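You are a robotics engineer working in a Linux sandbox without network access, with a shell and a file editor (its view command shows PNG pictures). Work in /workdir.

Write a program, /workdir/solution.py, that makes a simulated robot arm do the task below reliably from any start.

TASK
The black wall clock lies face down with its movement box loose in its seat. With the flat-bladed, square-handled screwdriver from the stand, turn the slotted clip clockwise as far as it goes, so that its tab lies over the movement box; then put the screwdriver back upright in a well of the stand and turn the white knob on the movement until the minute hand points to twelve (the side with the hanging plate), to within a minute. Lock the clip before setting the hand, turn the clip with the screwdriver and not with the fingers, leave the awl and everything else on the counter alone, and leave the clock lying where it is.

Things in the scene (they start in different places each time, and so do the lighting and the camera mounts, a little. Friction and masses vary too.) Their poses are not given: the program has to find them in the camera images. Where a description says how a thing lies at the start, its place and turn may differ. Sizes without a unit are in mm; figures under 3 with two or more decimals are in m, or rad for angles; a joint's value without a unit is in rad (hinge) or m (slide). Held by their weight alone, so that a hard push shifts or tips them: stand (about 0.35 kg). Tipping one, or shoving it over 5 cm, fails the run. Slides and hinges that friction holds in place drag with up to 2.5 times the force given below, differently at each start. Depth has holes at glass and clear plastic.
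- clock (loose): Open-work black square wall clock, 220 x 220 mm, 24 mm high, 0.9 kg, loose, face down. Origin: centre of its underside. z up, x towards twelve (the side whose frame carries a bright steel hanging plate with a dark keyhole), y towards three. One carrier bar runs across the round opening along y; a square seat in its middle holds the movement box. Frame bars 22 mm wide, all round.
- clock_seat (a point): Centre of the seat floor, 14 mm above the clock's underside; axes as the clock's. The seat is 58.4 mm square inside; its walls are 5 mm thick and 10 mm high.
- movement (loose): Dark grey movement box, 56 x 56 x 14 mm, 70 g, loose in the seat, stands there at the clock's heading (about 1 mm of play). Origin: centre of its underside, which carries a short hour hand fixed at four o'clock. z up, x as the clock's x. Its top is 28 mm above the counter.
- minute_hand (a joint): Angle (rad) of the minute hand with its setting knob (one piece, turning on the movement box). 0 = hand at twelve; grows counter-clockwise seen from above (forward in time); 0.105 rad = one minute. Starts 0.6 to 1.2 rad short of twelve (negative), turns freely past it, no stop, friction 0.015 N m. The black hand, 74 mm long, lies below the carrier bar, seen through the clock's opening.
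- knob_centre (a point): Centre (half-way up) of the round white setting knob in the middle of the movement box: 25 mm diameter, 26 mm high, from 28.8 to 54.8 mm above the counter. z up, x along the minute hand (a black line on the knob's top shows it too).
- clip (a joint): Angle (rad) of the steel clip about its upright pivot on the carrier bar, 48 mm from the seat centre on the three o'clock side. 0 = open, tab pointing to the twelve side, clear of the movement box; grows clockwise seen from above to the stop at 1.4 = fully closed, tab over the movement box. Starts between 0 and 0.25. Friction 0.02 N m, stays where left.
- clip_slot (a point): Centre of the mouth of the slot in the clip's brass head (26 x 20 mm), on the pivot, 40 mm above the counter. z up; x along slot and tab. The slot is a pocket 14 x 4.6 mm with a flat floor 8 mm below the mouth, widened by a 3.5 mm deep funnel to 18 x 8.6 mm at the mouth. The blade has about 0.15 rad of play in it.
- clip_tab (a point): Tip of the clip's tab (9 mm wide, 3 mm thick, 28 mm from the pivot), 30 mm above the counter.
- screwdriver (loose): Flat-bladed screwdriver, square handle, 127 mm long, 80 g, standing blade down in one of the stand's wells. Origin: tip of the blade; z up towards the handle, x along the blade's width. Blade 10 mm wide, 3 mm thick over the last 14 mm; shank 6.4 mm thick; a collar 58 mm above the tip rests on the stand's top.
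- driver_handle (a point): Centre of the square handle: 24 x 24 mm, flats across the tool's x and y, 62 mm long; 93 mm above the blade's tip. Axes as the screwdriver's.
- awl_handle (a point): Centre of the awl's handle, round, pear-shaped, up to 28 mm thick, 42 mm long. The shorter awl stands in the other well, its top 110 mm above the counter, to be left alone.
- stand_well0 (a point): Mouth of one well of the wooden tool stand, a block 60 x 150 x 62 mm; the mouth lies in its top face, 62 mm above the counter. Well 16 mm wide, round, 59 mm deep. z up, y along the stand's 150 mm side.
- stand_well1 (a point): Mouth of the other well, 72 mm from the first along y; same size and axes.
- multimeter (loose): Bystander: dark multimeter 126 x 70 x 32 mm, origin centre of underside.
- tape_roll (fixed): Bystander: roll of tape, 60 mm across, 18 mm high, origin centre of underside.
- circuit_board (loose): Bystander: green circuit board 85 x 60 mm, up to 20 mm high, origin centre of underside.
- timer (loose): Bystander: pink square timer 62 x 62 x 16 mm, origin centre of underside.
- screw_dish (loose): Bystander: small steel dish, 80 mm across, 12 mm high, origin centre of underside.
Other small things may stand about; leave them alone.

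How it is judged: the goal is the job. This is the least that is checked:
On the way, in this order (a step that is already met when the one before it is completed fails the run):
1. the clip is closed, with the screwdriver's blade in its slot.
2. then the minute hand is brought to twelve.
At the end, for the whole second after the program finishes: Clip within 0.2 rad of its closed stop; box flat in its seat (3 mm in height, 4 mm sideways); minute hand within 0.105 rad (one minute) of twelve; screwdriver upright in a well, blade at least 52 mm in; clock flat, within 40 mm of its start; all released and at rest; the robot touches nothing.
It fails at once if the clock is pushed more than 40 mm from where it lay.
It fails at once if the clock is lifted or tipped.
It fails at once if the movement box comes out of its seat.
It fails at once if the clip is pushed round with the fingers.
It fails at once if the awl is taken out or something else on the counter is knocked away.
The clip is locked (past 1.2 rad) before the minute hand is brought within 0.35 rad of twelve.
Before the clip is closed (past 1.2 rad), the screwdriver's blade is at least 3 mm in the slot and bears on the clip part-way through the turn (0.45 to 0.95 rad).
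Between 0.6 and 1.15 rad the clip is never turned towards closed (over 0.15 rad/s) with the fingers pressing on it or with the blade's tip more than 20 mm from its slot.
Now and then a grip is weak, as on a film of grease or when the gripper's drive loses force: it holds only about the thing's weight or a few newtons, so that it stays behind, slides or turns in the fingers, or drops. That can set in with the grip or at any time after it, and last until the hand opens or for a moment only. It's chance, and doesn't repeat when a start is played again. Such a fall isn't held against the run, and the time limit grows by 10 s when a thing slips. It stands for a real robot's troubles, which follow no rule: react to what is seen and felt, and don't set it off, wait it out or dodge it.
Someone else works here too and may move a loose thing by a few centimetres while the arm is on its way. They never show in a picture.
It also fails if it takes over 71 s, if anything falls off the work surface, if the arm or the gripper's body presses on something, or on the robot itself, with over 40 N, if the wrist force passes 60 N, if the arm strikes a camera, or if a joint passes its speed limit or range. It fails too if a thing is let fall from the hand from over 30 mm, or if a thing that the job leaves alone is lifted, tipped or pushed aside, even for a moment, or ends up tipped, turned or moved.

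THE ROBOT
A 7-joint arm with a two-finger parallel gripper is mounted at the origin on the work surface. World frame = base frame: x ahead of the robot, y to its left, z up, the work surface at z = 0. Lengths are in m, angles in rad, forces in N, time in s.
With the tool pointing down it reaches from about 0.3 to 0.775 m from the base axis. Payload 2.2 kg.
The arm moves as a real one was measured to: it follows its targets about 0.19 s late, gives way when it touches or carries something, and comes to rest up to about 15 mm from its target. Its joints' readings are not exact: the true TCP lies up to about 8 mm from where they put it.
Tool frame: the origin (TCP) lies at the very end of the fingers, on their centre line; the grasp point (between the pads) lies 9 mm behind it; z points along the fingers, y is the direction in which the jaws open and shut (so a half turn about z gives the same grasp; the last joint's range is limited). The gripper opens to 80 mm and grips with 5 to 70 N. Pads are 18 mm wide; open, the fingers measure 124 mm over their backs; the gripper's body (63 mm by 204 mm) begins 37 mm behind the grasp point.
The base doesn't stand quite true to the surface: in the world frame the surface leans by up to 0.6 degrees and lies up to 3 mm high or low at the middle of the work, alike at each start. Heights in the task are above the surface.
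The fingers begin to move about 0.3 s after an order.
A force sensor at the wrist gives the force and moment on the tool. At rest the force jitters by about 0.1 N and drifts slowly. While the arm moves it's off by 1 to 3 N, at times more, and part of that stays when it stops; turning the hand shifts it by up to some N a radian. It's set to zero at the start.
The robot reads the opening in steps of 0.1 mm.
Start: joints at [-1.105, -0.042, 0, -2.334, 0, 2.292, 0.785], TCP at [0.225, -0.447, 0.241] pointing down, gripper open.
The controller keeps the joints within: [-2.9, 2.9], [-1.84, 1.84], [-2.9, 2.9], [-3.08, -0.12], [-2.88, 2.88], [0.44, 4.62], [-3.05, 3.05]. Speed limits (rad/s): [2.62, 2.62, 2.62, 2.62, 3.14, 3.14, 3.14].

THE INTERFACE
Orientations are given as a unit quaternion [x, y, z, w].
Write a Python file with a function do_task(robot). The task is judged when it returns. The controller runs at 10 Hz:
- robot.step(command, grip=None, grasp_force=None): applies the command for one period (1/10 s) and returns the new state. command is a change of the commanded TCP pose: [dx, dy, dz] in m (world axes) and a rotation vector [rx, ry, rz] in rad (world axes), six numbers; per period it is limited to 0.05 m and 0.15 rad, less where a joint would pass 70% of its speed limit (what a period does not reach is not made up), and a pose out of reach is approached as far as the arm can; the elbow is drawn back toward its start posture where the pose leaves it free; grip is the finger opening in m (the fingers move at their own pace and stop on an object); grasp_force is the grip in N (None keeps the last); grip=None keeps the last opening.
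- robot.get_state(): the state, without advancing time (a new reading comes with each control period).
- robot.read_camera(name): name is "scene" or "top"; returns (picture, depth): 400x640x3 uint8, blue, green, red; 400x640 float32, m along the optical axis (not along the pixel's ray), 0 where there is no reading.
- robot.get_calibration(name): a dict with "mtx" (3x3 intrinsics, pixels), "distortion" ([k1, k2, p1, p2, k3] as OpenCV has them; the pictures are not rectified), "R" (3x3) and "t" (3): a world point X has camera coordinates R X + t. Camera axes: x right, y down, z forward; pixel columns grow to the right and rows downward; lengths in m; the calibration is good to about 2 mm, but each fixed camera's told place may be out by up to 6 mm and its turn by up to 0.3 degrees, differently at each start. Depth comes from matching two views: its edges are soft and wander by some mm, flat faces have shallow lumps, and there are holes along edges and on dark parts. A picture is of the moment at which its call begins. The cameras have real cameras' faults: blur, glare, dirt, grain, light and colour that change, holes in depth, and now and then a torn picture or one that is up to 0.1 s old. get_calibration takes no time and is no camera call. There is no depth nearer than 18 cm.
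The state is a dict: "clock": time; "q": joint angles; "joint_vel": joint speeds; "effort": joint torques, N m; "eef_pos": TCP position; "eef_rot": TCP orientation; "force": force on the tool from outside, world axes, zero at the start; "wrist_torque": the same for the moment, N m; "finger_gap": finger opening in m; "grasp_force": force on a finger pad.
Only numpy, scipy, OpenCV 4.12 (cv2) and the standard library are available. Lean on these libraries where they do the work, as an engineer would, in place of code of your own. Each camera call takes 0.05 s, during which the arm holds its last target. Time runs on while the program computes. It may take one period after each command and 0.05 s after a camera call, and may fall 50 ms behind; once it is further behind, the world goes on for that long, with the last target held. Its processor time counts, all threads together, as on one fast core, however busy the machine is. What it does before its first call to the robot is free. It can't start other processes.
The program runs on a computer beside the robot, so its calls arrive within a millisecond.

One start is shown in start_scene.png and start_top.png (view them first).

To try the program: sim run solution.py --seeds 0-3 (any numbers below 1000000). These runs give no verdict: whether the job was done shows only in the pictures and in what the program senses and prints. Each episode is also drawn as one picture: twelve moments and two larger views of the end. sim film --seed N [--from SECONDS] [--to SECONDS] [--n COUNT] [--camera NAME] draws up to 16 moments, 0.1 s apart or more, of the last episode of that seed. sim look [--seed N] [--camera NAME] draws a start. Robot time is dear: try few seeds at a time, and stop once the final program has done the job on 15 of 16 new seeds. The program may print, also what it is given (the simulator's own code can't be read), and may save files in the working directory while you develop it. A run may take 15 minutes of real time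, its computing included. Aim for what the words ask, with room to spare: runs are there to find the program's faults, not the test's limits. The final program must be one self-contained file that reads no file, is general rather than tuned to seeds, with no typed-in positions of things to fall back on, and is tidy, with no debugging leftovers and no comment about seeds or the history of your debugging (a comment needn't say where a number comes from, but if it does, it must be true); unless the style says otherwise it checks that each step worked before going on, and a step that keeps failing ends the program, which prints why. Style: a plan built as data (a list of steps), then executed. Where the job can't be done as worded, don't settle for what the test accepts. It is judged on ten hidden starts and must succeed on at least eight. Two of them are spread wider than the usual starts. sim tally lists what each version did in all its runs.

View /workdir/start_scene.png

View /workdir/start_top.png

```bash
cd /workdir; ls -la; sim --help; sim run --help; sim look --help; sim film --help; nproc; python3 -V
```

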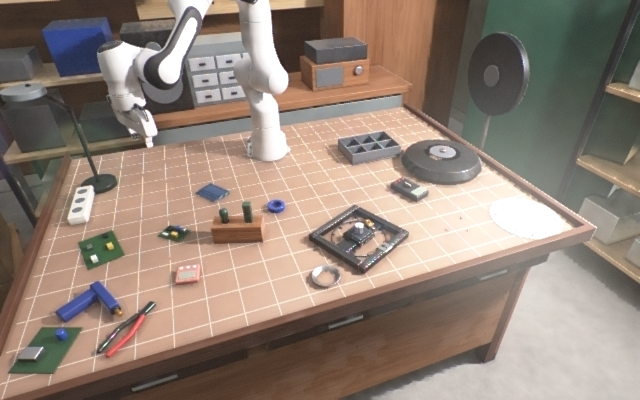

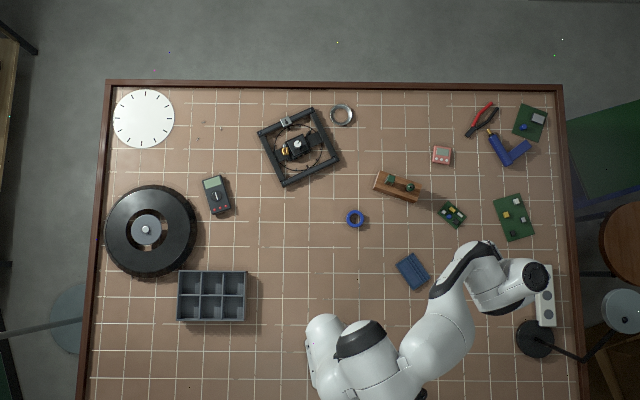

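```text
total 740
drwxr-xr-x  3 agent agent   4096 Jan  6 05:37 .
drwxr-xr-x 23 root  root    4096 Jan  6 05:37 ..
drwxr-xr-x  2 agent agent   4096 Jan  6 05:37 pics
-rw-r--r--  1 agent agent 384051 Jan  1  1970 start_scene.png
-rw-r--r--  1 agent agent 358901 Jan  1  1970 start_top.png
usage: sim [-h] {run,look,film,tally} ...

positional arguments:
  {run,look,film,tally}

options:
  -h, --help            show this help message and exit
usage: sim run [-h] [--seeds SEEDS] [--film] program

positional arguments:
  program

options:
  -h, --help     show this help message and exit
  --seeds SEEDS
  --film
usage: sim look [-h] [--seed SEED] [--camera CAMERA]

options:
  -h, --help       show this help message and exit
  --seed SEED
  --camera CAMERA
usage: sim film [-h] [--seed SEED] [--from START] [--to STOP] [--n N]
                [--camera CAMERA]

options:
  -h, --help       show this help message and exit
  --seed SEED
  --from START
  --to STOP
  --n N
  --camera CAMERA
4
Python 3.13.15
```

```bash
cd /workdir; mkdir -p data; cat > grab.py <<'E'
import numpy as np, pickle, os, time
def do_task(robot):
    d={'state':robot.get_state()}
    for n in ('scene','top'):
        d[n+'_cal']=robot.get_calibration(n)
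        d[n]=[robot.read_camera(n) for _ in range(8)]
    print(d['state'],d['scene_cal'],d['top_cal'], os.getcwd())
    pickle.dump(d,open('data/g_%d.pkl'%time.time_ns(),'wb'))
E
time sim run grab.py --seeds 0-1; ls data pics; pip list 2>/dev/null; sim tally
```

```text
seed 0: ran (2.1 s)
  peaks (forces smoothed over 0.04 s; joint_speed as a share of its limit): {'wrist_N': 0.06, 'joint_speed': 0.0}
  printed:
    {'clock': 0.0, 'q': array([-1.10510444e+00, -4.28013764e-02,  1.08501864e-04, -2.33678928e+00,
           -8.54427716e-08,  2.29236327e+00,  7.85408462e-01]), 'joint_vel': array([-6.65820175e-04, -4.29723834e-05, -5.27122968e-04, -6.05909759e-05,
            3.43632546e-04,  5.51645957e-04,  1.47467362e-04]), 'effort': array([ -0.13320307, -26.64651027,  -0.10704848,  21.03543385,
             0.46555055,   2.36861915,   0.11929339]), 'eef_pos': array([ 0.22413196, -0.4458628 ,  0.24062418]), 'eef_rot': array([ 8.51212909e-01, -5.24819897e-01, -6.92696043e-04, -4.24309856e-04]), 'force': array([0., 0., 0.]), 'wrist_torque': array([-0.00299277, -0.00193583, -0.0045016 ]), 'grasp_force': 0.0, 'finger_gap': 0.08052000000000001} {'mtx': array([[387.23,   0.  , 327.84],
           [  0.  , 386.7 , 204.24],
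           [  0.  ,   0.  ,   1.  ]]), 'distortion': array([0., 0., 0., 0., 0.]), 'R': array([[ 0.33646085,  0.94165608,  0.00882735],
           [ 0.56759204, -0.1953073 , -0.79980893],
           [-0.7514209 ,  0.27411473, -0.60018976]]), 't': array([-0.23479183, -0.23225851,  1.66622041])} {'mtx': array([[489.59,   0.  , 316.41],
           [  0.  , 489.59, 177.19],
           [  0.  ,   0.  ,   1.  ]]), 'distortion': array([0., 0., 0., 0., 0.]), 'R': array([[-0.00728475, -0.99996796, -0.00331773],
           [-0.98041488,  0.00779522, -0.19678899],
           [ 0.19680855,  0.00181919, -0.98044025]]), 't': array([0.04399225, 0.5577236 , 1.58571296])} /workdir
seed 1: ran (2.1 s)
  peaks (forces smoothed over 0.04 s; joint_speed as a share of its limit): {'wrist_N': 0.06, 'joint_speed': 0.0}
  printed:
    {'clock': 0.0, 'q': array([-1.10509911e+00, -4.27964984e-02,  1.01078872e-04, -2.33679458e+00,
            1.41815728e-06,  2.29237735e+00,  7.85397941e-01]), 'joint_vel': array([-5.75932382e-04,  1.85310428e-04,  6.45637879e-04,  4.71180802e-04,
            4.20792833e-04,  8.50581324e-05,  3.23573934e-04]), 'effort': array([ -0.12532763, -26.58790959,  -0.07887699,  21.10519142,
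             0.5177513 ,   2.39112592,   0.11837586]), 'eef_pos': array([ 0.2241314 , -0.44586359,  0.2406207 ]), 'eef_rot': array([ 8.51214861e-01, -5.24816734e-01, -6.90652862e-04, -4.23905618e-04]), 'force': array([0., 0., 0.]), 'wrist_torque': array([ 0.00444223, -0.01016361,  0.00300701]), 'grasp_force': 0.0, 'finger_gap': 0.08052000000000001} {'mtx': array([[387.23,   0.  , 327.84],
           [  0.  , 386.7 , 204.24],
           [  0.  ,   0.  ,   1.  ]]), 'distortion': array([0., 0., 0., 0., 0.]), 'R': array([[ 0.35970802,  0.93298136,  0.01248662],
           [ 0.54405085, -0.19884748, -0.81514929],
           [-0.75803616,  0.30000909, -0.57911633]]), 't': array([-0.25492548, -0.22341226,  1.65223528])} {'mtx': array([[489.59,   0.  , 316.41],
           [  0.  , 489.59, 177.19],
           [  0.  ,   0.  ,   1.  ]]), 'distortion': array([0., 0., 0., 0., 0.]), 'R': array([[-0.03532135, -0.99928882, -0.01320042],
           [-0.97870223,  0.03726042, -0.20187521],
           [ 0.20222349,  0.00578878, -0.97932229]]), 't': array([0.07715053, 0.55140985, 1.6065604 ])} /workdir
2 run
data:
g_1799214241478968477.pkl
g_1799214241481015249.pkl

pics:
version 1, grab.py: 2 runs, on seeds 0-1; peak wrist force 0 N, highest fall 0 mm, largest shift of a thing to be left alone 0 mm
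The program as it stands hasn't run.

real	0m8.866s
user	0m0.021s
sys	0m0.014s
```

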